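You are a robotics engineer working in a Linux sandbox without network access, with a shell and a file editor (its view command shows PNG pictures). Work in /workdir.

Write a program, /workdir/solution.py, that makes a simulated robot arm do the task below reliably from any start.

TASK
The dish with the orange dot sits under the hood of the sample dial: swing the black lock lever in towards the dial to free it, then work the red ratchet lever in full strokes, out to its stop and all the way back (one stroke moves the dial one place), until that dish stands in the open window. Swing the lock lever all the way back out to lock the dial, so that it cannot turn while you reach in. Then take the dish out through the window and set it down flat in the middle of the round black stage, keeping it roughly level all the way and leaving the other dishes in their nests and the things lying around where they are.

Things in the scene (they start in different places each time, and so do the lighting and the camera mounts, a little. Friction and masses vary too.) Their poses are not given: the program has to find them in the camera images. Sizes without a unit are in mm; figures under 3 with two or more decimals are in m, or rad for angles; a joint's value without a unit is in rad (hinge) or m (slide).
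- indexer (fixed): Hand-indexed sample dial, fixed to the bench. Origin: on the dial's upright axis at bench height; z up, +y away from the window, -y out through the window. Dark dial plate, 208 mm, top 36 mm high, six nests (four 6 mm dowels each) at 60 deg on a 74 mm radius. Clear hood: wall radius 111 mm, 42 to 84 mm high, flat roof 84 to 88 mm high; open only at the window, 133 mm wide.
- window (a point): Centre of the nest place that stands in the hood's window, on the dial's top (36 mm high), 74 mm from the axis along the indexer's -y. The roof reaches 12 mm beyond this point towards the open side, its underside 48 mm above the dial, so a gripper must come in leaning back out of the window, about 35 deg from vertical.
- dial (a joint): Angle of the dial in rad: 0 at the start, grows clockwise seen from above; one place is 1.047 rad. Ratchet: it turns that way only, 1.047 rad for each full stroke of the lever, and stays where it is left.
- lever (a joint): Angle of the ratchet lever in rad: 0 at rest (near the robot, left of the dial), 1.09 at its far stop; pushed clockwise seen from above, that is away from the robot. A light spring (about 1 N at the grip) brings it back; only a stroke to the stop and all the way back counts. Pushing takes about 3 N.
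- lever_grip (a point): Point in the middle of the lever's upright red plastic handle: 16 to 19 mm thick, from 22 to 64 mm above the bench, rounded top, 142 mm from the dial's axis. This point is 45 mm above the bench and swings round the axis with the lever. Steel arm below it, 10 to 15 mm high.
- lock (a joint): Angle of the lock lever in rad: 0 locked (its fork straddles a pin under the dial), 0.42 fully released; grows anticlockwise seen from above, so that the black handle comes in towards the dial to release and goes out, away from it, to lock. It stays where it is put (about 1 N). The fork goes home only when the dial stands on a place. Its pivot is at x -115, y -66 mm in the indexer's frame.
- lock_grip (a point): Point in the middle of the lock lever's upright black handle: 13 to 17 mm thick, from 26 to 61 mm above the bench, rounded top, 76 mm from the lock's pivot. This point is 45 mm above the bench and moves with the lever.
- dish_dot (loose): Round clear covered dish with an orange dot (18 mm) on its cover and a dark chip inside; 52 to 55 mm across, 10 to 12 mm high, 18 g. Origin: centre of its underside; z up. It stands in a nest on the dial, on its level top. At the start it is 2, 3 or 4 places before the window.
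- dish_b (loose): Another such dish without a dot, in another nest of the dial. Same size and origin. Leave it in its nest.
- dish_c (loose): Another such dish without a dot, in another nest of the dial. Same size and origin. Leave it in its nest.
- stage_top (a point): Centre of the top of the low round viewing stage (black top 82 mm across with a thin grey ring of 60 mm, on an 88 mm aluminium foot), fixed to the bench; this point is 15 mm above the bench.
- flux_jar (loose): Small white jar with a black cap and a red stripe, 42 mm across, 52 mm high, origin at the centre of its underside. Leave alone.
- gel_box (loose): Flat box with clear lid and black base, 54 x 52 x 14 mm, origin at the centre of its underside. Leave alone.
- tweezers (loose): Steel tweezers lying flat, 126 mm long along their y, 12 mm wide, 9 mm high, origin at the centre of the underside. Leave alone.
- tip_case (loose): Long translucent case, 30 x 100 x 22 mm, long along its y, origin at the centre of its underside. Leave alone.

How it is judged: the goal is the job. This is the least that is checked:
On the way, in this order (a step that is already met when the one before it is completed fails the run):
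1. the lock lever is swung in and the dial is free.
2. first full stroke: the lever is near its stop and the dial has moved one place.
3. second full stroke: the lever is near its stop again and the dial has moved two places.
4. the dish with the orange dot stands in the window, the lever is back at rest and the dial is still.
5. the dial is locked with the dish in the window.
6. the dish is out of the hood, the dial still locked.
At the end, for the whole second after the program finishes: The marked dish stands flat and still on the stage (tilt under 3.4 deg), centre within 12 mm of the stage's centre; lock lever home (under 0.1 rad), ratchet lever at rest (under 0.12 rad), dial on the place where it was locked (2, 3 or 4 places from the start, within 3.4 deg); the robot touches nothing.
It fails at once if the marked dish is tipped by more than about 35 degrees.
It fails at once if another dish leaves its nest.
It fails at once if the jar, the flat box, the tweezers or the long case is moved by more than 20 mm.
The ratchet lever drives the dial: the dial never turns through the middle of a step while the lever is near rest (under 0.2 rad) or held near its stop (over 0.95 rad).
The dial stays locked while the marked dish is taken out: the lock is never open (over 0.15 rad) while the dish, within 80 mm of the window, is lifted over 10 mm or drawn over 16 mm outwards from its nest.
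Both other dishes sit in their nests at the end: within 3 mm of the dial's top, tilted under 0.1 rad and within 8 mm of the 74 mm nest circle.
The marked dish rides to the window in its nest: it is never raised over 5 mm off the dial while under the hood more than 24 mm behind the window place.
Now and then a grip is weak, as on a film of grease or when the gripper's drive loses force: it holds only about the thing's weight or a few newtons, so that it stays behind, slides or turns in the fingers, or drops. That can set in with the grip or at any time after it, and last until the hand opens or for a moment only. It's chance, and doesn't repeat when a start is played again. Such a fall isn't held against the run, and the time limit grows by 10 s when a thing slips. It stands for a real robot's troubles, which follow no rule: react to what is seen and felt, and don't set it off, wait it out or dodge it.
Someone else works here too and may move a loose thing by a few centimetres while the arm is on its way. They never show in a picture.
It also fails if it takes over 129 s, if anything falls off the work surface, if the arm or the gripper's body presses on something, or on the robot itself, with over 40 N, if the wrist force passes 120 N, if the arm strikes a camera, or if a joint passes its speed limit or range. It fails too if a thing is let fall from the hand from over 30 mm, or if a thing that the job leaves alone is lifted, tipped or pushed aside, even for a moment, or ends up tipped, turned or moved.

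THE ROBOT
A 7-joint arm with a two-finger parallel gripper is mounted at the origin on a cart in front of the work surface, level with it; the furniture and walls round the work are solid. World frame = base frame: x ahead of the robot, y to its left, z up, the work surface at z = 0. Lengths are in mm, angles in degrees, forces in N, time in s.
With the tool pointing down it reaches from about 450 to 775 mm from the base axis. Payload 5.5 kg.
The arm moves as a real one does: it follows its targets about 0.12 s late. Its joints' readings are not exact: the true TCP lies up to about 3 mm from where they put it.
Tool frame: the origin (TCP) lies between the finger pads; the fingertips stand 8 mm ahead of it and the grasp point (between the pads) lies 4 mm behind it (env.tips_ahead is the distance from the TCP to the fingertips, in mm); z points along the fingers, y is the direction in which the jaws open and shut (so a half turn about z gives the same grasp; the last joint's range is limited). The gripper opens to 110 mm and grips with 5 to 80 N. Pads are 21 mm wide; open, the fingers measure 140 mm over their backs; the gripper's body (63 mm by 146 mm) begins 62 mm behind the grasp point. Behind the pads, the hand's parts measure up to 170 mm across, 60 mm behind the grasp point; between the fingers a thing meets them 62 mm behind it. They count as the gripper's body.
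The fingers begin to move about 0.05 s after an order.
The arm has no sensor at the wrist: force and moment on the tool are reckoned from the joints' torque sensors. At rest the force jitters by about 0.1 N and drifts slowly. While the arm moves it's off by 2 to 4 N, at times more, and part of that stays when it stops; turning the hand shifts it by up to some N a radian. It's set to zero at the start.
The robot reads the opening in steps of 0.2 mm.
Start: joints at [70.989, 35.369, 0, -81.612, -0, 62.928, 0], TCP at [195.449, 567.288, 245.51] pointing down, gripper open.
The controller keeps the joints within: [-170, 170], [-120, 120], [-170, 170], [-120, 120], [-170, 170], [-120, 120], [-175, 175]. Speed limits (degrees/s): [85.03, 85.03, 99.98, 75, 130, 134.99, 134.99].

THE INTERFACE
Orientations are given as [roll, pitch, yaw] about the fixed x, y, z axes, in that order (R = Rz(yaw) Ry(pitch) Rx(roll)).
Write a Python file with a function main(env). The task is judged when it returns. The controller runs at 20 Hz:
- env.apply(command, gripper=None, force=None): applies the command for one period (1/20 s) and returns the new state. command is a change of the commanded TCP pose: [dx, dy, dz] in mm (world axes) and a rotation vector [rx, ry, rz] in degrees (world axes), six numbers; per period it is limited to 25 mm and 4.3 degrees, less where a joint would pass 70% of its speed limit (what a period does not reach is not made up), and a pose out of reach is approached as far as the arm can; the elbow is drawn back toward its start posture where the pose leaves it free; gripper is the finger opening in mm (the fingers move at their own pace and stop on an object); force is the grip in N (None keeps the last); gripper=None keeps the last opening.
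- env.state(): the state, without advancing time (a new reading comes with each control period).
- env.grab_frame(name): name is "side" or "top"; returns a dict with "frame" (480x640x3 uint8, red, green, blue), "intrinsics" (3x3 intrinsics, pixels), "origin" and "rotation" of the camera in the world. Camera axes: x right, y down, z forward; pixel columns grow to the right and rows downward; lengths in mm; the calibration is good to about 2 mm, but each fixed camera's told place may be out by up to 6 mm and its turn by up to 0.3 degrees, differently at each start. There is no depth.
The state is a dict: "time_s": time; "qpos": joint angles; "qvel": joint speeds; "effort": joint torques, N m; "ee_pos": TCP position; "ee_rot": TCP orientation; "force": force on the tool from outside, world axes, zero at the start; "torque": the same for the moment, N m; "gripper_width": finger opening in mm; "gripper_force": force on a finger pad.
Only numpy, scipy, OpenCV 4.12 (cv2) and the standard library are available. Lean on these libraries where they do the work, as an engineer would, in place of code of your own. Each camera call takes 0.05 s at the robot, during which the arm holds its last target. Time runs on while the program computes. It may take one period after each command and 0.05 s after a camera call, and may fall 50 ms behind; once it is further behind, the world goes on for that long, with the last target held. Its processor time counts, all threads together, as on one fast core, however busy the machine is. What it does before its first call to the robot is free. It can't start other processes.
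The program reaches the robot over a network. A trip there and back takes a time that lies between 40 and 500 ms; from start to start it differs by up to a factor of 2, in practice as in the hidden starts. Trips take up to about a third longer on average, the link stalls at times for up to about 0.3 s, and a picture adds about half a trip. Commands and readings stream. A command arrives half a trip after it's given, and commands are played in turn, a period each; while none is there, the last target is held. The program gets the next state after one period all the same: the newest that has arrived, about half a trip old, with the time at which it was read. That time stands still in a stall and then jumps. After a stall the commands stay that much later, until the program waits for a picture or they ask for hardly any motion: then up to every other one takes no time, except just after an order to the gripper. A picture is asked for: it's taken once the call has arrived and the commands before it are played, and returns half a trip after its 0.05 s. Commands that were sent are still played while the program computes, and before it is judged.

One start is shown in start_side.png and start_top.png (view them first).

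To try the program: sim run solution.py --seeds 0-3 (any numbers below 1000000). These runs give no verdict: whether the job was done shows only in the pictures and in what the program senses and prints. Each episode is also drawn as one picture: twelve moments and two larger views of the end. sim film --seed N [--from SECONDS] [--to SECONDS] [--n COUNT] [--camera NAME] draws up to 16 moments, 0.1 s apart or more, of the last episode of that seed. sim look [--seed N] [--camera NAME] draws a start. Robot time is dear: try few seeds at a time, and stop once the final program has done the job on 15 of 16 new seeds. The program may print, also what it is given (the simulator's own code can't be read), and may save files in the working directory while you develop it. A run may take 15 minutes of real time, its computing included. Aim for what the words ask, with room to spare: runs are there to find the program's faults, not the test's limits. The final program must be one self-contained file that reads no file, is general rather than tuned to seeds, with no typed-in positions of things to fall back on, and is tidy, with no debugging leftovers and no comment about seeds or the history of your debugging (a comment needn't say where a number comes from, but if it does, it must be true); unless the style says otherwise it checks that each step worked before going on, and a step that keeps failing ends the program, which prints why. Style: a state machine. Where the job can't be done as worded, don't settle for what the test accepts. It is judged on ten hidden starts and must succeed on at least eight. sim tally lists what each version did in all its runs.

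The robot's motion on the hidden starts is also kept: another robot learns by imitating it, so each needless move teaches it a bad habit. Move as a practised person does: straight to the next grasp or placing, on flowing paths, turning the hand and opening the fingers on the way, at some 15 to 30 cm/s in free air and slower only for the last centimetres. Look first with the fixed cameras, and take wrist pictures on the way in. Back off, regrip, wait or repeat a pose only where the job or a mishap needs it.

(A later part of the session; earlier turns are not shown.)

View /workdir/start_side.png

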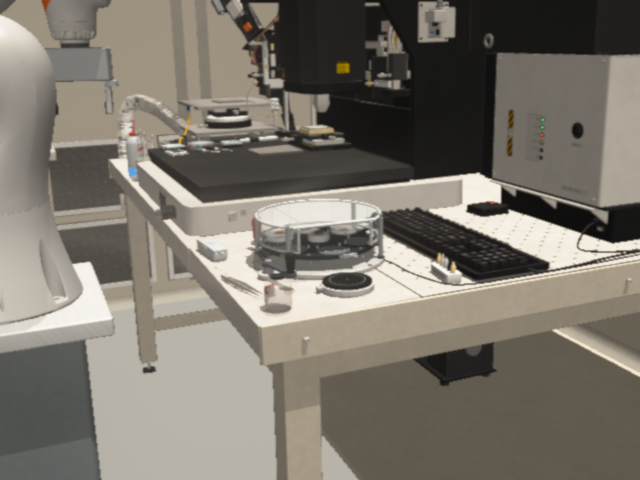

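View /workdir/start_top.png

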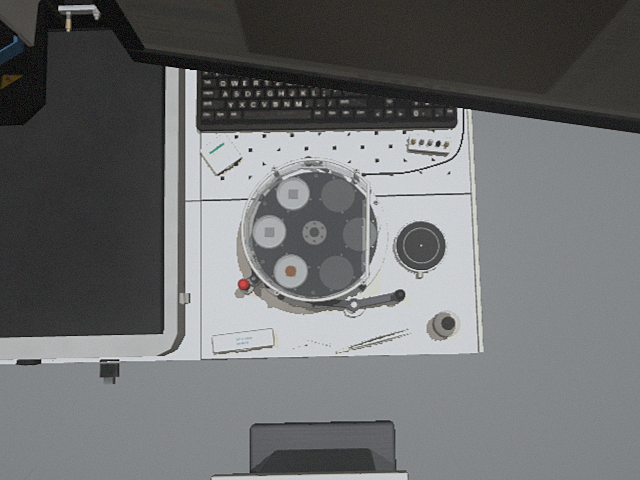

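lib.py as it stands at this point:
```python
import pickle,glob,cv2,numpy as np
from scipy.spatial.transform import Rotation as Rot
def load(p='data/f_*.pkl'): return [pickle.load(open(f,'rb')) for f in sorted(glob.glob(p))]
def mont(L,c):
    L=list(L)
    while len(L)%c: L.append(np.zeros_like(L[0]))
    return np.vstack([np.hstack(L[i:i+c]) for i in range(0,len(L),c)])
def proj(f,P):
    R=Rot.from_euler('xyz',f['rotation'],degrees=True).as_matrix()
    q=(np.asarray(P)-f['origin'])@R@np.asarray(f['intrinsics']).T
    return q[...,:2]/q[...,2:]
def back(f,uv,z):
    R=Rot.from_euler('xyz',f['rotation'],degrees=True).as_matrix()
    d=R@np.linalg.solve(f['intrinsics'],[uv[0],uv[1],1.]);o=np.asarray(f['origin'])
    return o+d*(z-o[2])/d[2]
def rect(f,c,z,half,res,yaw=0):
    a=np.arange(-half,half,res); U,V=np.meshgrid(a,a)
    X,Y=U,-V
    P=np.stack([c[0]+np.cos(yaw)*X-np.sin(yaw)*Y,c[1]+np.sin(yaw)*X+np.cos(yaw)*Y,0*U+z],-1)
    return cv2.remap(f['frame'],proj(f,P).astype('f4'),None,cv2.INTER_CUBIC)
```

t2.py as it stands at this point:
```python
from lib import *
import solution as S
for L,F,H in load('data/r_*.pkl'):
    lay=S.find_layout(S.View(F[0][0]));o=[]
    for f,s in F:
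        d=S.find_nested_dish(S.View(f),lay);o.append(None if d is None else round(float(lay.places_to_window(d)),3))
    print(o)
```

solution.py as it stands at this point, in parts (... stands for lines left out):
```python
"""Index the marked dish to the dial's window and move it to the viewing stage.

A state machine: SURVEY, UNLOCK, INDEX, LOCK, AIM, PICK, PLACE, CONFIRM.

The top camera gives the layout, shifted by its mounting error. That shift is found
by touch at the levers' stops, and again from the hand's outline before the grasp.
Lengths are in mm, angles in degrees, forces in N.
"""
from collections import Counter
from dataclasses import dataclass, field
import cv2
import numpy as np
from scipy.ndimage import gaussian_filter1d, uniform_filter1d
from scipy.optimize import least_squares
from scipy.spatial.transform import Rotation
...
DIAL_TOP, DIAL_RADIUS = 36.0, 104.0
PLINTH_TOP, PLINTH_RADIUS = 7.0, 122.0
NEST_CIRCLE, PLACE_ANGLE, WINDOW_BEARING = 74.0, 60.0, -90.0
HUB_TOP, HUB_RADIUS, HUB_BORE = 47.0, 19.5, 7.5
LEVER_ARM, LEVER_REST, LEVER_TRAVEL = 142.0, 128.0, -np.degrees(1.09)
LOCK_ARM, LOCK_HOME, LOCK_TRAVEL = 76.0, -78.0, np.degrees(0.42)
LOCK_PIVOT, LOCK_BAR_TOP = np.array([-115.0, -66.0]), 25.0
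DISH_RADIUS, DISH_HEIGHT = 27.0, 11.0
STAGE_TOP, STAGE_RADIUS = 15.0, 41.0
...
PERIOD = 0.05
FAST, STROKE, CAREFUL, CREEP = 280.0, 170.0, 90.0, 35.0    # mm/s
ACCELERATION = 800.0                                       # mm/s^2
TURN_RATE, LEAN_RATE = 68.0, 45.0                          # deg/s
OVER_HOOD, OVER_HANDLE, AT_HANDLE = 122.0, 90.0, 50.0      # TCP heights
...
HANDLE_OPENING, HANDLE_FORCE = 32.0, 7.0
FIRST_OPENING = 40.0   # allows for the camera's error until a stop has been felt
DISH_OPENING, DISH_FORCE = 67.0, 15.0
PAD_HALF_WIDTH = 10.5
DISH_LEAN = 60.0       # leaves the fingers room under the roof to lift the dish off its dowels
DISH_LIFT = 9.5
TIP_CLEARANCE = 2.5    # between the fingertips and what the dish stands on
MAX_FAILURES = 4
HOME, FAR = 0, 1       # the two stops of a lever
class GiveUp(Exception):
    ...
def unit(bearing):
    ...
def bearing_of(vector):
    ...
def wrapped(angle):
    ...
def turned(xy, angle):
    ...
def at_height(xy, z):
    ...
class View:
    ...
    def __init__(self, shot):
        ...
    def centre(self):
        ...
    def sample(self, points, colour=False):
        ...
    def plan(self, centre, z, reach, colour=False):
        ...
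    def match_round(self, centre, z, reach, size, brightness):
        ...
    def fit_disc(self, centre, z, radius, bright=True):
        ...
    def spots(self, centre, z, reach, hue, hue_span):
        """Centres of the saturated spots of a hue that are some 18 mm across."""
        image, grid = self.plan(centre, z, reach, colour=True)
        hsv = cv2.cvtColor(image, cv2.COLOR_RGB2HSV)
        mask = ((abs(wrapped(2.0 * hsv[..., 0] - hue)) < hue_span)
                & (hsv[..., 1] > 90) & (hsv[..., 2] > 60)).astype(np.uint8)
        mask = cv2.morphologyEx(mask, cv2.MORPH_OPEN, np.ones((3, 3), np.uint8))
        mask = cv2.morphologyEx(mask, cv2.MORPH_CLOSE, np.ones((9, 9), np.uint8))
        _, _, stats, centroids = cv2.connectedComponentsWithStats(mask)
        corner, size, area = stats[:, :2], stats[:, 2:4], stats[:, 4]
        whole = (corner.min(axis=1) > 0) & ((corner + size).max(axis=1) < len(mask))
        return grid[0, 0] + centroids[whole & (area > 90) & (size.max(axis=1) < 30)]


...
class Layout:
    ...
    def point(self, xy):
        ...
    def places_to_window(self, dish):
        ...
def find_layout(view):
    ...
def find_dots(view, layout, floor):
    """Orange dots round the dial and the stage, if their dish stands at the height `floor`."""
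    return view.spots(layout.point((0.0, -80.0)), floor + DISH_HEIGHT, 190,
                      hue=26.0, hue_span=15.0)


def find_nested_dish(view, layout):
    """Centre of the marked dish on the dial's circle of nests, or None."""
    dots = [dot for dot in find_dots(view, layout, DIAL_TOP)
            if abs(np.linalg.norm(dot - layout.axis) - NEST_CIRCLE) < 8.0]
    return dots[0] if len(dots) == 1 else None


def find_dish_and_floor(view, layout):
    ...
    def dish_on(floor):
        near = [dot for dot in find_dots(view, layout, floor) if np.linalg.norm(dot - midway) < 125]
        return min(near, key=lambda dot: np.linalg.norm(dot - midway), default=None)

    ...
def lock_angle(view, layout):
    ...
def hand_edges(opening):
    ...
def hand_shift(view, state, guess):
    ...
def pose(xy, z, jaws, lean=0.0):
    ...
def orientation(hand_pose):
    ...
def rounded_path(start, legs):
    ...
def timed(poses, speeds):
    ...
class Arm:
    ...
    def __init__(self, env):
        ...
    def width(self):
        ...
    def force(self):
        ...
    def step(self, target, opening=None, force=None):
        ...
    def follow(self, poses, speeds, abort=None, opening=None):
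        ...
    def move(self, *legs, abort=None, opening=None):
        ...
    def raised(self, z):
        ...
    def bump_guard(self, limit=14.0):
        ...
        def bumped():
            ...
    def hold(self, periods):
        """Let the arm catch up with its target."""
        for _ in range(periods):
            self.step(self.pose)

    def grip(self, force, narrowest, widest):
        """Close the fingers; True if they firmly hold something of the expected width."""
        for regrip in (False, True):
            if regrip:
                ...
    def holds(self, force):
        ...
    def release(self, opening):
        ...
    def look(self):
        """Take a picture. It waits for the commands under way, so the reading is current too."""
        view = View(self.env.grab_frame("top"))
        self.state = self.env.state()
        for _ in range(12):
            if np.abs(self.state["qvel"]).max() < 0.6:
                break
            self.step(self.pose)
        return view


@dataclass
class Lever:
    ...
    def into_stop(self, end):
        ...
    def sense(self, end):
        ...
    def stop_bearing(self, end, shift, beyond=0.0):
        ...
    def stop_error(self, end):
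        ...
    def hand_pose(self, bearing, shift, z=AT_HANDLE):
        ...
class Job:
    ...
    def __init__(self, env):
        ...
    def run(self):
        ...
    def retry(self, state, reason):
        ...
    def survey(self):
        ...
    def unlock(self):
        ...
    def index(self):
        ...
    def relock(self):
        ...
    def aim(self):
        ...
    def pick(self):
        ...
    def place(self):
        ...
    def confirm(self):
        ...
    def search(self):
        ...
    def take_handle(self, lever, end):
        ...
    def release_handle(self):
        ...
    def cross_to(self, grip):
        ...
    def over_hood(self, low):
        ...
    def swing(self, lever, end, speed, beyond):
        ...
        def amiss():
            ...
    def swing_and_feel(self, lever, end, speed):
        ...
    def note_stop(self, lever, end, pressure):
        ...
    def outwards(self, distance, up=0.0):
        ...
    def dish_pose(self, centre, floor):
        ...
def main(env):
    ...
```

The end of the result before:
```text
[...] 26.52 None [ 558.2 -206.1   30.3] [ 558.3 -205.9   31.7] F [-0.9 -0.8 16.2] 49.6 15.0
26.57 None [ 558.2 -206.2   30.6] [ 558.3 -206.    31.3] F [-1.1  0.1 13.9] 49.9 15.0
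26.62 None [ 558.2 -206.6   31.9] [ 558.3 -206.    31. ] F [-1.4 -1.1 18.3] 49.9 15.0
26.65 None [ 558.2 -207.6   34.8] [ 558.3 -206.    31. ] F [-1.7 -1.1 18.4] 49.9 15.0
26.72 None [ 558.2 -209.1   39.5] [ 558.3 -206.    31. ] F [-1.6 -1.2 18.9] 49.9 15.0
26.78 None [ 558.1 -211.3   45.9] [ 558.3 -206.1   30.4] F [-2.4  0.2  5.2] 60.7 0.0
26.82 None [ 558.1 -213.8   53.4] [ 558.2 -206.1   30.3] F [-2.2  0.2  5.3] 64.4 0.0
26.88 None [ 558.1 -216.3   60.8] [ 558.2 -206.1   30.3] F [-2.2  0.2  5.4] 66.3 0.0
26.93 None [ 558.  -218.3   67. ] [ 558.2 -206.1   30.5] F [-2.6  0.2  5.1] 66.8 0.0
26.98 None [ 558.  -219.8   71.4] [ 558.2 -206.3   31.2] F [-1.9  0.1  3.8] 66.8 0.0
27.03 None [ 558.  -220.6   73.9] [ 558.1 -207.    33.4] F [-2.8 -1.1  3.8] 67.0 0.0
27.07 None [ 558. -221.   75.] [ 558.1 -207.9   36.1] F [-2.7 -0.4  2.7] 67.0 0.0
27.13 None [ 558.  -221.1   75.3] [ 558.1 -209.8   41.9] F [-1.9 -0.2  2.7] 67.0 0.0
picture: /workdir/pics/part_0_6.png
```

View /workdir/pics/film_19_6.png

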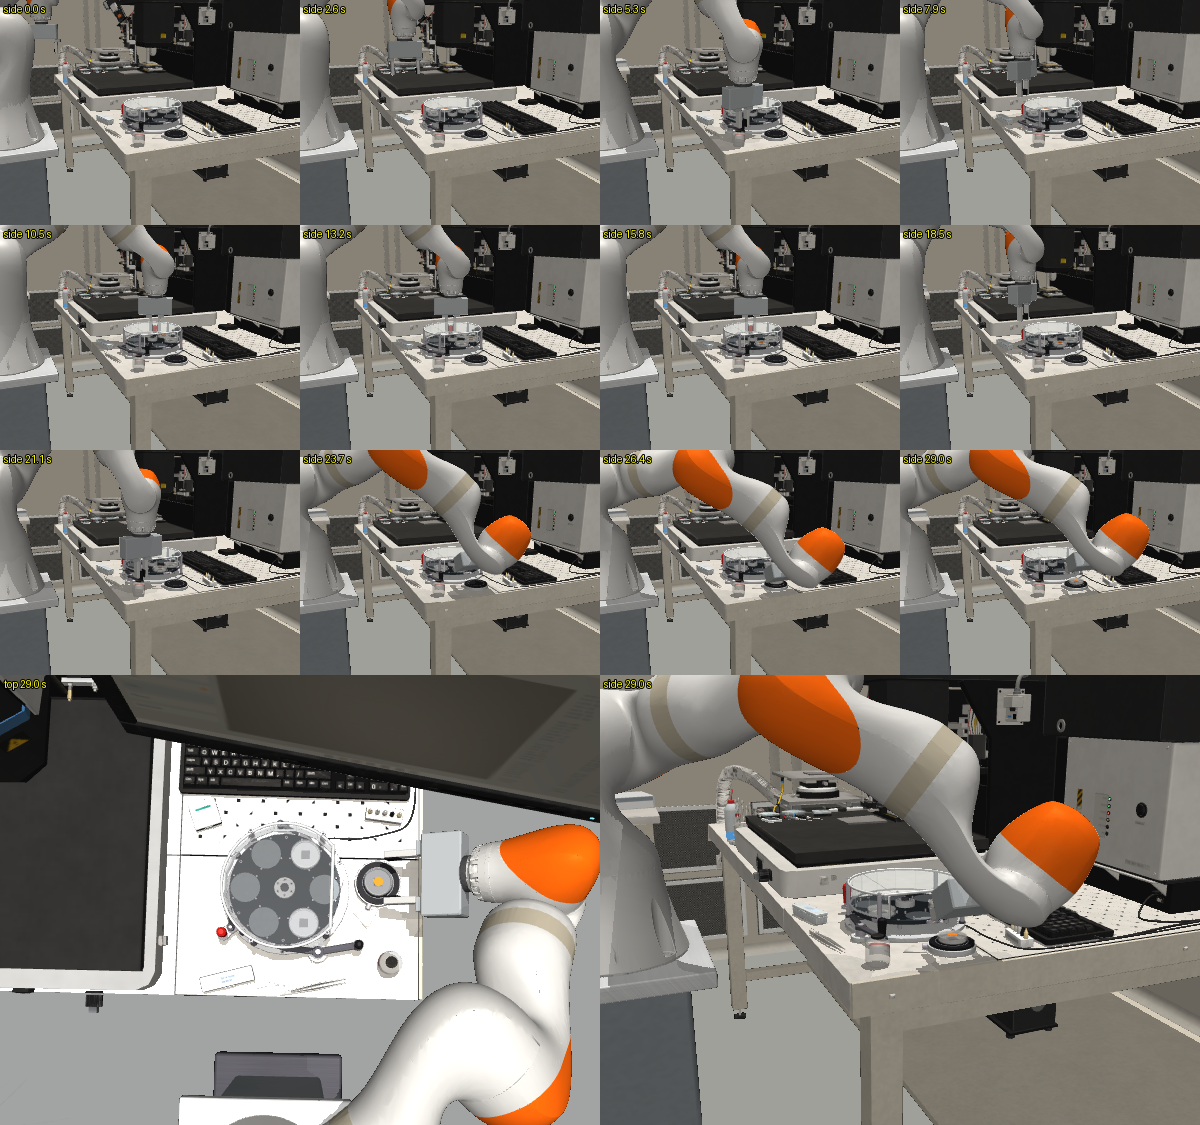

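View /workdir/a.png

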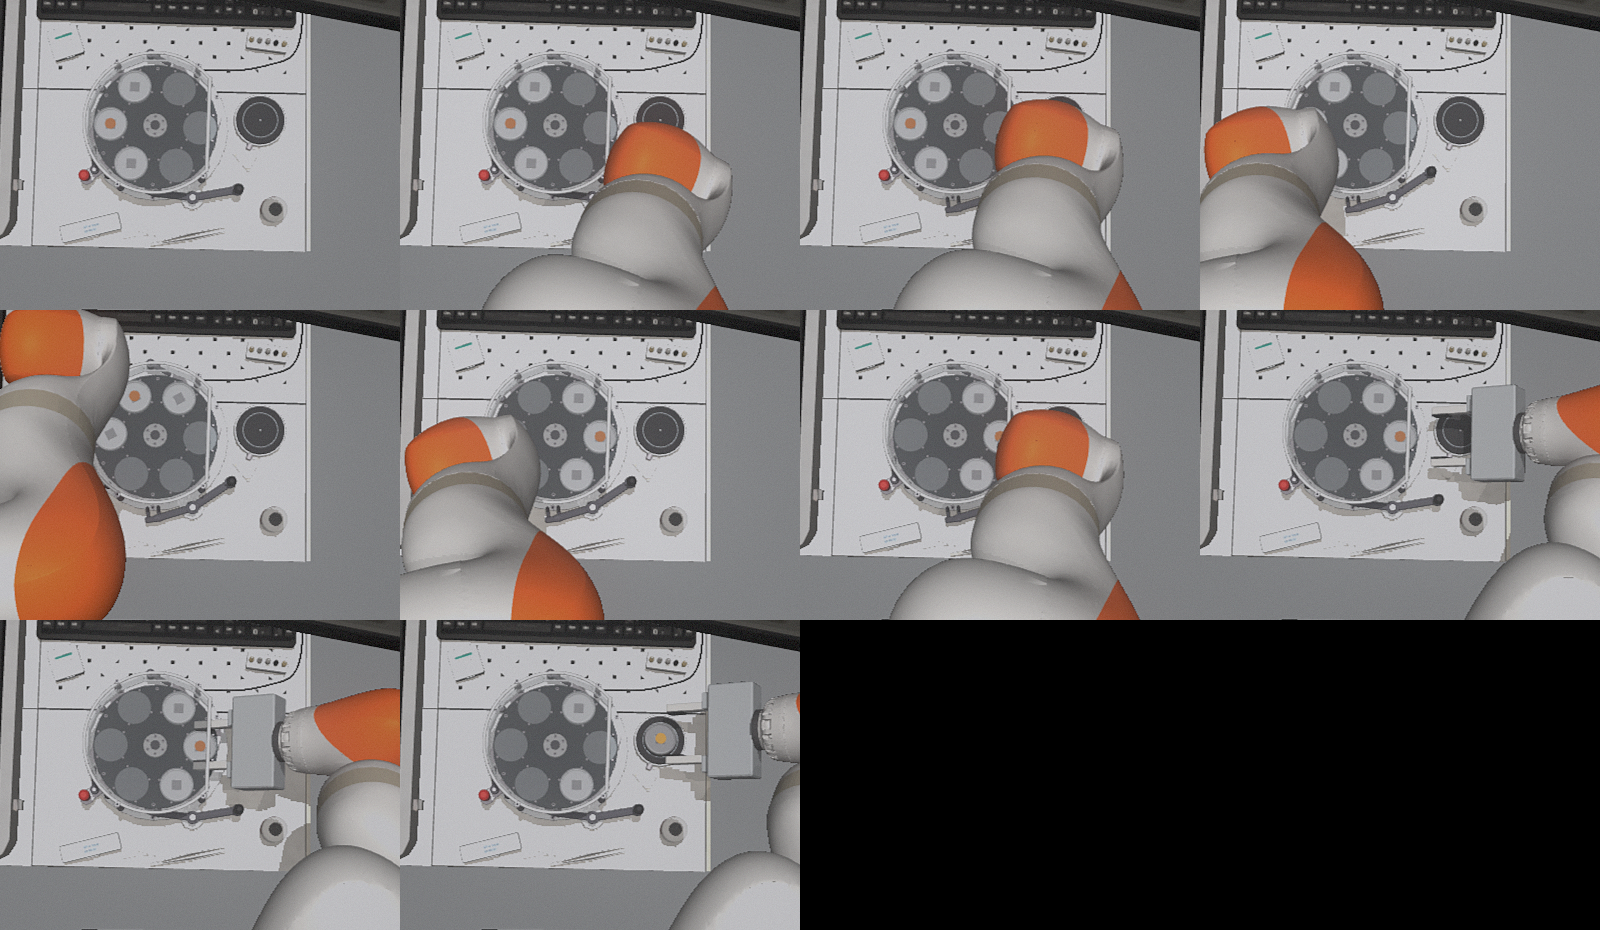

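```bash
cd /workdir; cat > t4.py <<'E'
from lib import *
import solution as S
for L,F,H in load('data/r_*.pkl'):
    lay=S.find_layout(S.View(F[0][0]));o=[]
    for f in (F[0][0],F[-1][0]):
        v=S.View(f);d=S.find_dots(v,lay,15)
        u=proj(f,[*d[0],26]).round().astype(int);o+=[len(d),cv2.cvtColor(f['frame'],cv2.COLOR_RGB2HSV)[u[1]-2:u[1]+3,u[0]-2:u[0]+3].mean((0,1))*[2,1,1]]
    print(o)
E
python3 - <<'E'
s=open('solution.py').read()
def rep(a,b):
    global s
    assert s.count(a)==1,a
    s=s.replace(a,b)
rep("hue=26.0, hue_span=15.0","hue=35.0, hue_span=24.0")
rep('''            self.step(self.pose)
        return view
''','''            self.step(self.pose)
        lost = self.pose[:3] - self.state["ee_pos"]    # motion the controller has cut short
        if self.state["gripper_force"] < 0.1 and np.linalg.norm(lost) > 1.5:
            self.pose = self.pose - np.r_[lost, 0.0, 0.0]
        return view
''')
open('solution.py','w').write(s)
E
python3 t4.py; cat solution.py dbg_tail.py > drop.py; cat >> drop.py <<'E'
_D={}
def _hook(s,g,f):
    if f==DISH_FORCE and 'p' not in _D: _D['p']=s.p.copy(); _D['n']=0; _D['at']={368498:12,344884:45,354546:68}[int(_F[0][0]['origin'][0]*1000)]
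    if 'p' in _D and _D['n']<4 and (_D['n'] or _D['p'][1]-s.p[1]>_D['at']):
        _D['n']+=1
        return (58.0 if _D['n']<4 else 0.0),f
    return g,f
E
sim run drop.py --seeds 0,5,2
```

```text
[1, array([ 22.08, 119.84, 165.72]), 1, array([ 36.24, 140.08, 187.12])]
[1, array([ 23.92, 120.88, 162.36]), 1, array([ 24.16, 183.44, 226.72])]
[1, array([ 25.6 , 125.92, 151.96]), 1, array([ 24.48, 180.92, 223.2 ])]
[1, array([ 27.36, 112.4 , 156.52]), 1, array([ 26.4 , 114.68, 155.84])]
[1, array([ 23.84, 108.88, 113.  ]), 1, array([ 33.2 , 166.12, 189.76])]
[1, array([ 24.08, 105.92, 139.96]), 1, array([ 23.92, 171.96, 233.24])]
[1, array([ 24.72, 124.76, 171.6 ]), 1, array([ 35.04, 163.08, 220.16])]
seed 0: ran (33.51 s, 0.07 s of it while the program computed)
  peaks (forces smoothed over 0.04 s; joint_speed as a share of its limit): {'wrist_N': 17.76, 'joint_speed': 0.57}
  printed:
      0.0 s  SURVEY
       places 2.995
      0.3 s  UNLOCK
       stop lock 1 err -2.8 w 23.7 d 16.2 p 14.0 [-2.2 -1.5]
      5.9 s  INDEX
       stop ratchet 1 err -1.8 w 21.8 d 18.1 p 14.0 [-2.5 -1. ]
       places 0.014
     17.3 s  RELOCK
     20.9 s  AIM
       lock -2.0
       hand [-2.5 -1. ] [-1.  -2.3]
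     23.2 s  PICK
     24.8 s  PLACE
             the dish slipped from the fingers; trying again
     25.9 s  SEARCH
     27.2 s  PICK
     29.2 s  PLACE
     30.8 s  CONFIRM
    Done: the dish stands 4.4 mm from the middle of the stage.
       id 368498
seed 5: ran (37.93 s, 0.11 s of it while the program computed)
  peaks (forces smoothed over 0.04 s; joint_speed as a share of its limit): {'wrist_N': 20.37, 'joint_speed': 0.51}
  printed:
      0.0 s  SURVEY
       places 3.000
      0.3 s  UNLOCK
       stop lock 0 err -2.3 w 16.2 d 15.5 p 13.7 [2.2 0.4]
       stop lock 1 err 1.2 w 20.3 d 16.2 p 14.0 [ 2.2 -0.9]
      6.1 s  INDEX
       stop ratchet 1 err 1.9 w 21.5 d 18.1 p 14.0 [ 2.  -0.5]
       places 0.009
     17.9 s  RELOCK
     21.5 s  AIM
       lock -0.25
       hand [ 2.  -0.5] [ 3.8 -1. ]
     24.0 s  PICK
     25.5 s  PLACE
             the dish slipped from the fingers; trying again
     26.9 s  SEARCH
     28.3 s  PICK
     30.2 s  PLACE
     31.5 s  CONFIRM
             the dish is not in the middle of the stage; trying again
     32.7 s  PICK
     34.3 s  PLACE
     35.2 s  CONFIRM
    Done: the dish stands 0.7 mm from the middle of the stage.
       id 344884
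seed 2: ran (32.54 s, 0.06 s of it while the program computed)
  peaks (forces smoothed over 0.04 s; joint_speed as a share of its limit): {'wrist_N': 22.73, 'joint_speed': 0.51}
  printed:
      0.0 s  SURVEY
       places 1.998
      0.4 s  UNLOCK
       stop lock 1 err -4.7 w 27.6 d 16.2 p 14.0 [-3.4 -2.8]
      6.3 s  INDEX
       stop ratchet 1 err -2.6 w 21.5 d 18.1 p 14.0 [-3.7 -2.5]
       places 0.014
     15.8 s  RELOCK
     19.7 s  AIM
       lock -1.75
       hand [-3.7 -2.5] [-2.5 -2.7]
     22.4 s  PICK
     24.0 s  PLACE
     25.5 s  CONFIRM
             the dish is not in the middle of the stage; trying again
     26.9 s  PICK
     28.6 s  PLACE
     29.6 s  CONFIRM
    Done: the dish stands 1.4 mm from the middle of the stage.
       id 354546
seed 0 drawn, picture: /workdir/pics/film_22_0.png
seed 2 drawn, picture: /workdir/pics/film_22_2.png
seed 5 drawn, picture: /workdir/pics/film_22_5.png
3 run
```

```bash
cd /workdir; cat > v6.py <<'E'
from lib import *
import sys
out=[]
for k in sys.argv[1:]:
    L,F,H=pickle.load(open('data/r_%s.pkl'%k,'rb'))
    r=[cv2.resize(f[0]['frame'][150:280,330:480,::-1],None,fx=2.5,fy=2.5,interpolation=cv2.INTER_CUBIC) for f in F[H[0][0]+2:]][:5]
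    out+=r+[r[0]*0]*(5-len(r))
cv2.imwrite('a.png',mont(out,5))
E
python3 v6.py 368498 344884 354546
```

View /workdir/a.png

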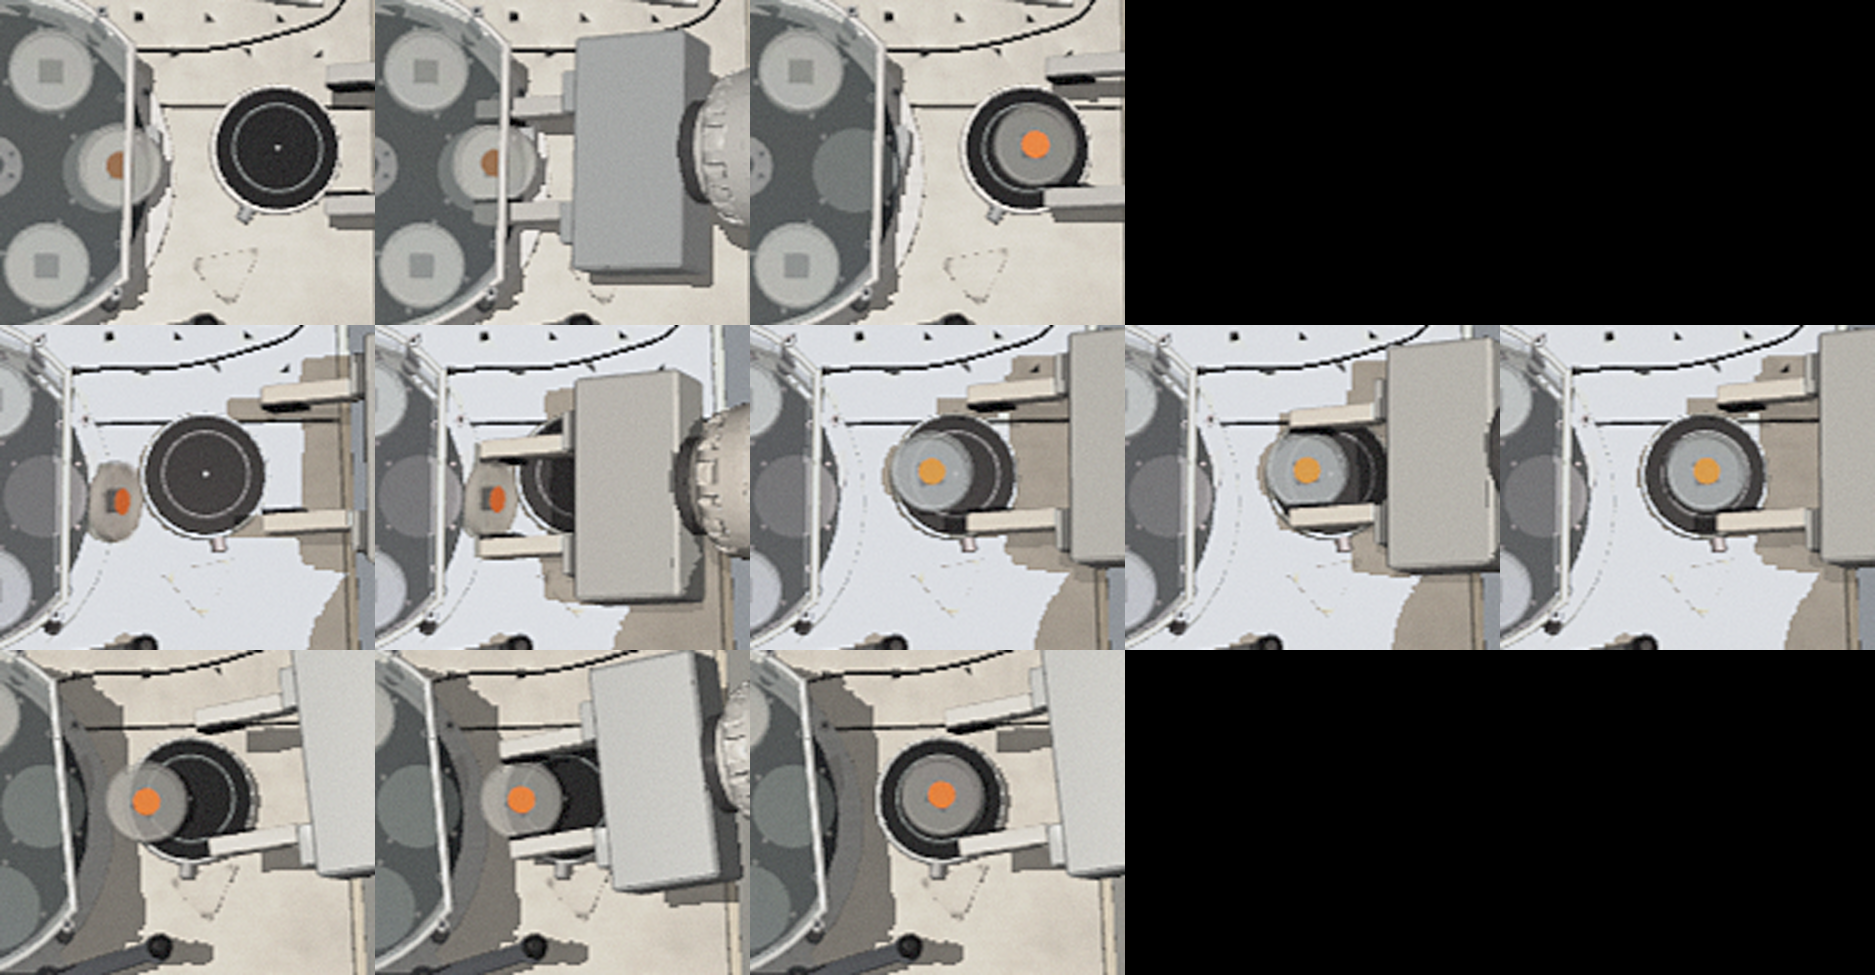

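```bash
cd /workdir; python3 - <<'E'
s=open('solution.py').read()
def rep(a,b):
    global s
    assert s.count(a)==1,a
    s=s.replace(a,b)
rep("hsv[..., 1] > 90","hsv[..., 1] > 78")
rep('Centres of the saturated spots of a hue that are some 18 mm across.','Centres of the spots of a hue that are some 18 mm across, most saturated first.')
rep("_, _, stats, centroids","_, labels, stats, centroids")
rep('''        return grid[0, 0] + centroids[whole & (area > 90) & (size.max(axis=1) < 30)]
''','''        found = np.flatnonzero(whole & (area > 90) & (size.max(axis=1) < 30))
        return [grid[0, 0] + centroids[i]
                for i in sorted(found, key=lambda i: -hsv[labels == i, 1].mean())]
''')
rep("dots[0] if len(dots) == 1 else None","dots[0] if dots else None")
rep("min(near, key=lambda dot: np.linalg.norm(dot - midway), default=None)","near[0] if near else None")
open('solution.py','w').write(s)
E
cat > t2.py <<'E'
from lib import *
import solution as S
for L,F,H in load('data/r_*.pkl'):
    lay=S.find_layout(S.View(F[0][0]));o=[]
    for f,s in F:
        v=S.View(f);d=S.find_nested_dish(v,lay);o.append((len(S.find_dots(v,lay,36)),None if d is None else round(float(lay.places_to_window(d)),2)))
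    print(o)
    for g in ([.6,.6,.6],[1.25,1.25,1.25],[1.06,1,.9],[.92,1,1.1]):
        f=dict(F[0][0]);f['frame']=np.clip(f['frame']*np.array(g),0,255).astype('u1');v=S.View(f);l=S.find_layout(v)
        if l is None or S.find_nested_dish(v,l) is None or abs(l.axis-lay.axis).max()>.4 or abs(l.stage-lay.stage).max()>.5: print('  BAD',g)
E
python3 t2.py; cat solution.py dbg_tail.py > drop.py; cat >> drop.py <<'E'
_D={'n':0}
def _hook(s,g,f):
    if _D['n']<8 and (_D['n'] or (s.p[2]<55 and s.p[1]>50 and s.p[0]>520)):
        _D['n']+=1
        return (80.0 if _D['n']<8 else 0.0),f
    return g,f
E
sim run drop.py --seeds 4
```

```text
[(1, 3.0), (1, 3.0), (1, 3.0), (0, None), (1, 2.0), (1, 0.01), (0, None), (1, 0.01), (1, 0.02), (1, None), (1, None), (1, None), (1, None), (1, None)]
[(1, 3.0), (1, 3.0), (1, 3.0), (0, None), (1, 2.0), (1, 0.01), (0, None), (1, 0.01), (1, 0.02), (1, None)]
[(1, 2.0), (1, 2.0), (1, 2.0), (1, 2.0), (1, 1.0), (1, 0.01), (0, None), (1, 0.02), (1, 0.03), (1, None), (1, None), (1, None)]
[(1, 2.0), (1, 2.0), (1, 2.0), (1, 2.0), (1, 1.01), (1, 0.99), (1, 0.01), (0, None), (1, 0.01), (1, 0.02), (1, None)]
[(1, 2.99), (1, 2.99), (1, 2.99), (0, None), (1, 1.99), (1, 0.01), (0, None), (1, 0.01), (1, 0.03), (1, 0.03), (1, 0.05), (1, None)]
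[(1, 3.0), (1, 3.0), (1, 3.0), (0, None), (1, 2.0), (1, 1.99), (1, 0.01), (0, None), (1, 0.01), (1, 0.02), (1, None)]
[(1, 2.0), (1, 2.0), (1, 2.0), (1, 2.0), (1, 2.0), (1, 1.0), (1, 0.99), (1, 0.01), (0, None), (1, 0.01), (1, 0.01), (1, None)]
  BAD [0.92, 1, 1.1]
[(1, 3.0), (1, 3.0), (1, 3.0), (0, None), (1, 1.99), (1, 0.01), (0, None), (1, 0.01), (1, 0.02), (1, None)]
seed 4: ran (35.18 s, 0.07 s of it while the program computed)
  peaks (forces smoothed over 0.04 s; joint_speed as a share of its limit): {'wrist_N': 17.85, 'joint_speed': 0.47}
  printed:
      0.0 s  SURVEY
       places 2.999
      0.4 s  UNLOCK
       stop lock 0 err -7.0 w 25.4 d 15.5 p 14.2 [6.5 0.9]
       stop lock 1 err 4.4 w 21.8 d 16.2 p 14.0 [ 6.6 -1.5]
      6.5 s  INDEX
       places 2.117
       lock 23.0
             the marked dish has not reached the window; trying again
     12.9 s  INDEX
       stop ratchet 0 err -4.9 w 18.1 d 18.1 p 5.4 [ 6.6 -1.2]
       stop ratchet 1 err 6.7 w 20.1 d 18.1 p 14.0 [ 6.7 -1.5]
       places 0.009
     22.9 s  RELOCK
     26.7 s  AIM
       lock -1.25
       hand [ 6.7 -1.5] [ 9. -3.]
     29.3 s  PICK
     30.8 s  PLACE
     32.3 s  CONFIRM
    Done: the dish stands 1.3 mm from the middle of the stage.
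       id 370465
seed 4 drawn, picture: /workdir/pics/film_23_4.png
1 run
```

```bash
cd /workdir; python3 - <<'E'
s=open('solution.py').read()
def rep(a,b):
    global s
    assert s.count(a)==1,a
    s=s.replace(a,b)
rep('''        hsv = cv2.cvtColor(image, cv2.COLOR_RGB2HSV)
''','''        tint = np.median((self.rgb[::8, ::8] + 1.0) / (self.grey[::8, ::8, None] + 1.0), (0, 1))
        hsv = cv2.cvtColor(cv2.transform(image, np.diag(1.0 / tint)), cv2.COLOR_RGB2HSV)
''')
rep("PLACE, CONFIRM.\n","PLACE, CONFIRM, and SEARCH\nfor a dish that has slipped.\n")
open('solution.py','w').write(s)
E
python3 t2.py | cut -c1-150; python3 -m pyflakes solution.py; awk 'length>100' solution.py; sed -n '/^class Job/,$p' solution.py; sim run solution.py --seeds 100-105
```

```text
[(1, 3.0), (1, 3.0), (1, 3.0), (0, None), (1, 2.0), (1, 0.01), (0, None), (1, 0.01), (1, 0.02), (1, None), (1, None), (1, None), (1, None), (1, None)]
[(1, 3.0), (1, 3.0), (1, 3.0), (0, None), (1, 2.0), (1, 0.01), (0, None), (1, 0.01), (1, 0.02), (1, None)]
[(1, 2.0), (1, 2.0), (1, 2.0), (1, 2.0), (1, 1.0), (1, 0.01), (0, None), (1, 0.01), (1, 0.03), (1, None), (1, None), (1, None)]
[(1, 2.0), (1, 2.0), (1, 2.0), (1, 2.0), (1, 1.01), (1, 0.99), (1, 0.01), (0, None), (1, 0.01), (1, 0.02), (1, None)]
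[(1, 2.99), (1, 2.99), (1, 2.99), (0, None), (1, 1.99), (1, 0.01), (0, None), (1, 0.01), (1, 0.03), (1, 0.03), (1, 0.05), (1, None)]
[(1, 3.0), (1, 3.0), (1, 3.0), (0, None), (1, 2.0), (1, 1.99), (1, 0.01), (0, None), (1, 0.01), (1, 0.02), (1, None)]
[(1, 2.0), (1, 2.0), (1, 2.0), (1, 2.0), (1, 2.0), (1, 1.0), (1, 0.99), (1, 0.01), (0, None), (1, 0.01), (1, 0.01), (1, None)]
[(1, 3.0), (1, 3.0), (1, 3.0), (0, None), (1, 2.15), (1, 2.12), (1, 2.12), (1, 2.0), (1, 0.01), (0, None), (1, 0.01), (1, 0.03), (1, None)]
class Job:
    """The state machine: each state is a method that returns the next state, or None."""

    def __init__(self, env):
        self.arm = Arm(env)
        self.tips_ahead = env.tips_ahead
        self.failures = Counter()
        self.shift = np.zeros(2)    # from camera to arm coordinates
        self.layout = self.lock = self.ratchet = None
        self.strokes_left = 0
        self.dish, self.floor = None, DIAL_TOP

    def run(self):
        state = self.survey
        while state is not None:
            print(f"{self.arm.state['time_s']:5.1f} s  {state.__name__.upper()}")
            state = state()

    def retry(self, state, reason):
        """Go to `state` after a failure, unless that failure keeps coming back."""
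        self.failures[reason] += 1
        if self.failures[reason] >= MAX_FAILURES:
            raise GiveUp(reason)
        print(f"         {reason}; trying again")
        return state

    # ----- states

    def survey(self):
        view = self.arm.look()
        self.layout = layout = find_layout(view)
        if layout is None:
            return self.retry(self.survey, "the indexer or the stage is not to be seen")
        dish = find_nested_dish(view, layout)
        if dish is None:
            return self.retry(self.survey, "the orange dot is not to be seen")
        self.strokes_left = round(layout.places_to_window(dish))
        home, rest = layout.yaw + LOCK_HOME, layout.yaw + LEVER_REST
        self.lock = Lever(layout.point(LOCK_PIVOT), LOCK_ARM, (home, home + LOCK_TRAVEL),
                          stiffness=18.0, thickness=15.5)
        self.ratchet = Lever(layout.axis, LEVER_ARM, (rest, rest + LEVER_TRAVEL),
                             stiffness=4.0, thickness=18.0)
        return self.unlock

    def unlock(self):
        done = self.take_handle(self.lock, HOME) and self.swing_and_feel(self.lock, FAR, CAREFUL)
        self.release_handle()
        return self.index if done else self.retry(self.unlock, "the lock did not swing in")

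    def index(self):
        arm, ratchet = self.arm, self.ratchet
        sound = self.take_handle(ratchet, HOME)
        while sound and self.strokes_left > 0:
            if FAR in ratchet.stops:
                sound = self.swing(ratchet, FAR, STROKE, beyond=1.5)
            else:
                sound = self.swing_and_feel(ratchet, FAR, STROKE)
            if sound:
                self.strokes_left -= 1
            sound &= self.swing(ratchet, HOME, STROKE, beyond=1.5)
        self.release_handle()

        view = arm.look()
        dish = find_nested_dish(view, self.layout)
        if dish is None:    # the arm hides it only while it is two or more places away
            self.strokes_left = min(self.strokes_left, 2)
        else:
            places = self.layout.places_to_window(dish)
            if abs(places) < 0.06:
                return self.relock
            if places < 0:
                raise GiveUp("the marked dish has gone past the window")
            self.strokes_left = int(np.ceil(places - 0.06))
        if lock_angle(view, self.layout) < 0.75 * LOCK_TRAVEL:
            return self.retry(self.unlock, "the dial is not free")
        return self.retry(self.index, "the marked dish has not reached the window")

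    def relock(self):
        done = self.take_handle(self.lock, FAR) and self.swing(self.lock, HOME, CAREFUL, 3.0)
        self.arm.hold(3)
        self.release_handle()
        return self.aim if done else self.retry(self.relock, "the lock did not swing out")

    def aim(self):
        """Lean the hand in front of the window; check the lock and sight the dish and the hand."""
        arm, layout = self.arm, self.layout
        ready = pose(layout.point((0.0, -135.0)) + self.shift, 64.0, layout.yaw, DISH_LEAN)
        if arm.pose[4] < DISH_LEAN / 2:
            clear = pose(layout.point((-25.0, -145.0)) + self.shift, OVER_HANDLE - 5.0,
                         layout.yaw, 0.8 * DISH_LEAN)
            arm.move((arm.raised(OVER_HANDLE), FAST, 18.0), (clear, FAST, 25.0),
                     (ready, FAST, 0.0), opening=DISH_OPENING)
        arm.hold(1)
        view = arm.look()
        if lock_angle(view, layout) > 4.0:
            return self.retry(self.relock, "the lock is not home")
        self.shift = hand_shift(view, arm.state, self.shift)
        self.dish, self.floor = find_dish_and_floor(view, layout)
        if self.dish is None:
            return self.retry(self.search, "the marked dish is not to be seen")
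        return self.pick

    def pick(self):
        arm = self.arm
        grasp = self.dish_pose(self.dish, self.floor)
        if self.floor == DIAL_TOP:
            lead_in = grasp + self.outwards(16.0, up=5.0)
        else:
            lead_in = grasp + self.outwards(0.0, up=22.0)
        bumped = arm.bump_guard()
        if arm.move((lead_in, STROKE, 10.0), (grasp, 1.5 * CREEP, 0.0), abort=bumped):
            arm.hold(1)
            if arm.grip(DISH_FORCE, 46.0, 58.0):
                return self.place
        return self.retry(self.search, "the dish was not gripped")

    def place(self):
        arm, layout = self.arm, self.layout
        down = self.dish_pose(layout.stage, STAGE_TOP - 0.3)
        if self.floor == DIAL_TOP:
            way_out = DIAL_RADIUS + DISH_RADIUS + 14.0 - np.linalg.norm(self.dish - layout.axis)
            legs = [(arm.pose + self.outwards(0.0, up=DISH_LIFT), CREEP, 3.0),
                    (arm.pose + self.outwards(way_out, up=DISH_LIFT + 2.0), STROKE, 14.0)]
        else:
            legs = [(arm.raised(down[2] + 12.0), CAREFUL, 5.0)]
        legs += [(down + self.outwards(0.0, up=12.0), STROKE, 8.0), (down, CREEP, 0.0)]
        if not arm.move(*legs, abort=lambda: arm.width < DISH_RADIUS):
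            return self.retry(self.search, "the dish slipped from the fingers")
        arm.hold(3)
        return self.confirm

    def confirm(self):
        """Let go, lift the hand clear and see that the dish stands in the middle of the stage."""
        arm, layout = self.arm, self.layout
        arm.release(DISH_OPENING)
        arm.move((arm.pose + self.outwards(15.0, up=45.0), STROKE, 0.0))
        self.dish, self.floor = find_dish_and_floor(arm.look(), layout)
        if self.dish is None:
            return self.retry(self.search, "the marked dish is not to be seen")
        miss = np.linalg.norm(self.dish - layout.stage)
        if miss > 6.0:
            return self.retry(self.pick, "the dish is not in the middle of the stage")
        print(f"Done: the dish stands {miss:.1f} mm from the middle of the stage.")
        return None

    def search(self):
        """After a mishap with the dish: back the open hand out of the way and find it again."""
        arm, layout = self.arm, self.layout
        arm.release(DISH_OPENING)
        back = arm.raised(OVER_HANDLE - 15.0) + self.outwards(45.0)
        arm.move((arm.pose + self.outwards(12.0, up=12.0), CAREFUL, 10.0), (back, STROKE, 0.0))
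        self.dish, self.floor = find_dish_and_floor(arm.look(), layout)
        if self.dish is None:
            return self.retry(self.search, "the marked dish is not to be seen")
        return self.pick

    # ----- working the levers

    def take_handle(self, lever, end):
        """Go to a lever's handle and grip it; True if it is between the fingers."""
        arm = self.arm
        grip = lever.hand_pose(lever.stop_bearing(end, self.shift), self.shift)
        if np.linalg.norm(grip[:3] - arm.pose[:3]) > 12.0 and not self.cross_to(grip):
            return False
        free = arm.force
        if not arm.grip(HANDLE_FORCE, 9.0, FIRST_OPENING + 10.0):
            return False
        pressure = (free - arm.force)[:2] @ lever.into_stop(end)
        if pressure < 1.3 * HANDLE_FORCE:
            lever.thickness = arm.width
        if pressure > 5.0:
            self.note_stop(lever, end, pressure)
        return True

    def release_handle(self):
        self.arm.release(np.clip(self.arm.width + 8.0, HANDLE_OPENING, DISH_OPENING))

    def cross_to(self, grip):
        """Pass over the hood and come down beside it to a handle; False on a bump."""
        arm = self.arm
        above = self.over_hood(grip)
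        if arm.pose[2] < OVER_HOOD + 10.0:
            first = (self.over_hood(arm.pose), FAST, 45.0)
        else:    # from the start posture, in an arc round the robot's base
            middle = (arm.pose + above) / 2
            reach = (np.linalg.norm(arm.pose[:2]) + np.linalg.norm(above[:2])) / 2
            middle[:2] *= reach / np.linalg.norm(middle[:2])
            first = (middle, FAST, 250.0)
        return arm.move(first, (above, FAST, 45.0), (grip, STROKE, 0.0), abort=arm.bump_guard(),
                        opening=HANDLE_OPENING if self.lock.stops else FIRST_OPENING)

    def over_hood(self, low):
        """The pose above one beside the hood, edged away from the hood if that is close."""
        away = low[:2] - self.layout.axis - self.shift
        margin = np.clip(160.0 - np.linalg.norm(away), 0.0, 9.0)
        return pose(low[:2] + margin * unit(bearing_of(away)), OVER_HOOD, *low[3:])

    def swing(self, lever, end, speed, beyond):
        """Swing the held handle until `beyond` mm past a stop; False if it jams or is lost."""
        arm = self.arm
        start = bearing_of(arm.pose[:2] - lever.pivot - self.shift)
        bearings = np.linspace(start, lever.stop_bearing(end, self.shift, beyond), 60)
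        arc = np.array([lever.hand_pose(bearing, self.shift) for bearing in bearings])
        arc += np.linspace(1.0, 0.0, len(arc))[:, None] * (arm.pose - arc[0])

        def amiss():
            widths.append(arm.width)
            on_the_way = np.linalg.norm(arm.state["ee_pos"][:2] - arc[-1, :2]) > 15.0
            return arm.width < 9.0 or (on_the_way and arm.width > widest)

        widths, widest = [], max(arm.width, lever.thickness) + 8.0
        if not arm.follow(arc, speed, abort=amiss):
            arm.look()
            return False
        if np.linalg.norm(arc[-1, :2] - arc[0, :2]) > 20.0:
            lever.thickness = min(widths)
        return True

    def swing_and_feel(self, lever, end, speed):
        """Swing the held handle until a stop makes the fingers yield; False if none does."""
        arm = self.arm
        pressure = 2 * HANDLE_FORCE
        for extra in (2.3, 5.5, 9.0, 13.0):
            if not self.swing(lever, end, speed, pressure / lever.stiffness + extra):
                return False
            arm.look()
            if not arm.holds(HANDLE_FORCE):
                return False
            if arm.width > lever.thickness + 0.5:
                self.note_stop(lever, end, pressure)
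                return True
        return False

    def note_stop(self, lever, end, pressure):
        """Record the stop the handle is pressed on, and fit the shift to all stops felt so far."""
        give = (self.arm.width - lever.thickness) / 2 + pressure / lever.stiffness
        lever.stops[end] = self.arm.state["ee_pos"][:2] - give * lever.into_stop(end)
        felt = [(each, stop) for each in (self.lock, self.ratchet) for stop in each.stops]
        directions = np.array([each.into_stop(stop) for each, stop in felt])
        errors = np.array([each.stop_error(stop) for each, stop in felt])
        self.shift = np.linalg.solve(directions.T @ directions + 0.06 * np.eye(2),
                                     directions.T @ errors)

    # ----- handling the dish

    def outwards(self, distance, up=0.0):
        """A change of pose out through the window and upwards."""
        return pose(distance * unit(self.layout.yaw + WINDOW_BEARING), up, 0.0)

    def dish_pose(self, centre, floor):
        """The leaning pose that puts the pads' lowest corners at the sides of a dish."""
        cos, sin = unit(DISH_LEAN)
        corner_below = self.tips_ahead * cos + PAD_HALF_WIDTH * sin
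        return pose(centre + self.shift, floor + TIP_CLEARANCE + corner_below,
                    self.layout.yaw, DISH_LEAN)


def main(env):
    cv2.setNumThreads(1)
    try:
        Job(env).run()
    except GiveUp as reason:
        print(f"Gave up: {reason}.")
seed 100: ran (33.82 s, 0.1 s of it while the program computed)
  peaks (forces smoothed over 0.04 s; joint_speed as a share of its limit): {'wrist_N': 17.09, 'joint_speed': 0.47}
  printed:
      0.0 s  SURVEY
      0.4 s  UNLOCK
      7.1 s  INDEX
     21.7 s  RELOCK
     25.4 s  AIM
     27.9 s  PICK
     29.5 s  PLACE
     31.1 s  CONFIRM
    Done: the dish stands 1.3 mm from the middle of the stage.
seed 101: ran (34.28 s, 0.06 s of it while the program computed)
  peaks (forces smoothed over 0.04 s; joint_speed as a share of its limit): {'wrist_N': 17.49, 'joint_speed': 0.63}
  printed:
      0.0 s  SURVEY
      0.4 s  UNLOCK
      6.5 s  INDEX
     21.9 s  RELOCK
     25.7 s  AIM
     28.3 s  PICK
     29.9 s  PLACE
     31.5 s  CONFIRM
    Done: the dish stands 1.4 mm from the middle of the stage.
seed 102: ran (33.52 s, 0.07 s of it while the program computed)
  peaks (forces smoothed over 0.04 s; joint_speed as a share of its limit): {'wrist_N': 18.13, 'joint_speed': 0.51}
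  printed:
      0.0 s  SURVEY
      0.3 s  UNLOCK
      6.2 s  INDEX
     21.5 s  RELOCK
     25.2 s  AIM
     27.8 s  PICK
     29.2 s  PLACE
     30.8 s  CONFIRM
    Done: the dish stands 1.1 mm from the middle of the stage.
seed 103: ran (35.35 s, 0.08 s of it while the program computed)
  peaks (forces smoothed over 0.04 s; joint_speed as a share of its limit): {'wrist_N': 17.66, 'joint_speed': 0.55}
  printed:
      0.0 s  SURVEY
      0.4 s  UNLOCK
      6.3 s  INDEX
             the marked dish has not reached the window; trying again
      9.0 s  INDEX
             the marked dish has not reached the window; trying again
     19.0 s  INDEX
     23.1 s  RELOCK
     26.9 s  AIM
     29.4 s  PICK
     30.9 s  PLACE
     32.5 s  CONFIRM
    Done: the dish stands 1.6 mm from the middle of the stage.
seed 104: ran (29.3 s, 0.06 s of it while the program computed)
  peaks (forces smoothed over 0.04 s; joint_speed as a share of its limit): {'wrist_N': 16.7, 'joint_speed': 0.51}
  printed:
      0.0 s  SURVEY
      0.3 s  UNLOCK
      5.9 s  INDEX
     18.0 s  RELOCK
     21.5 s  AIM
     23.9 s  PICK
     25.3 s  PLACE
     26.8 s  CONFIRM
    Done: the dish stands 0.7 mm from the middle of the stage.
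seed 105: ran (29.65 s, 0.08 s of it while the program computed)
  peaks (forces smoothed over 0.04 s; joint_speed as a share of its limit): {'wrist_N': 17.5, 'joint_speed': 0.47}
  printed:
      0.0 s  SURVEY
      0.3 s  UNLOCK
      6.0 s  INDEX
     16.9 s  RELOCK
     20.6 s  AIM
     23.0 s  PICK
             the grip is weak; gripping again
     25.4 s  PLACE
     26.9 s  CONFIRM
    Done: the dish stands 1.3 mm from the middle of the stage.
seed 100 drawn, picture: /workdir/pics/film_29_100.png
seed 101 drawn, picture: /workdir/pics/film_29_101.png
seed 102 drawn, picture: /workdir/pics/film_29_102.png
seed 103 drawn, picture: /workdir/pics/film_29_103.png
seed 104 drawn, picture: /workdir/pics/film_29_104.png
seed 105 drawn, picture: /workdir/pics/film_29_105.png
6 run
```

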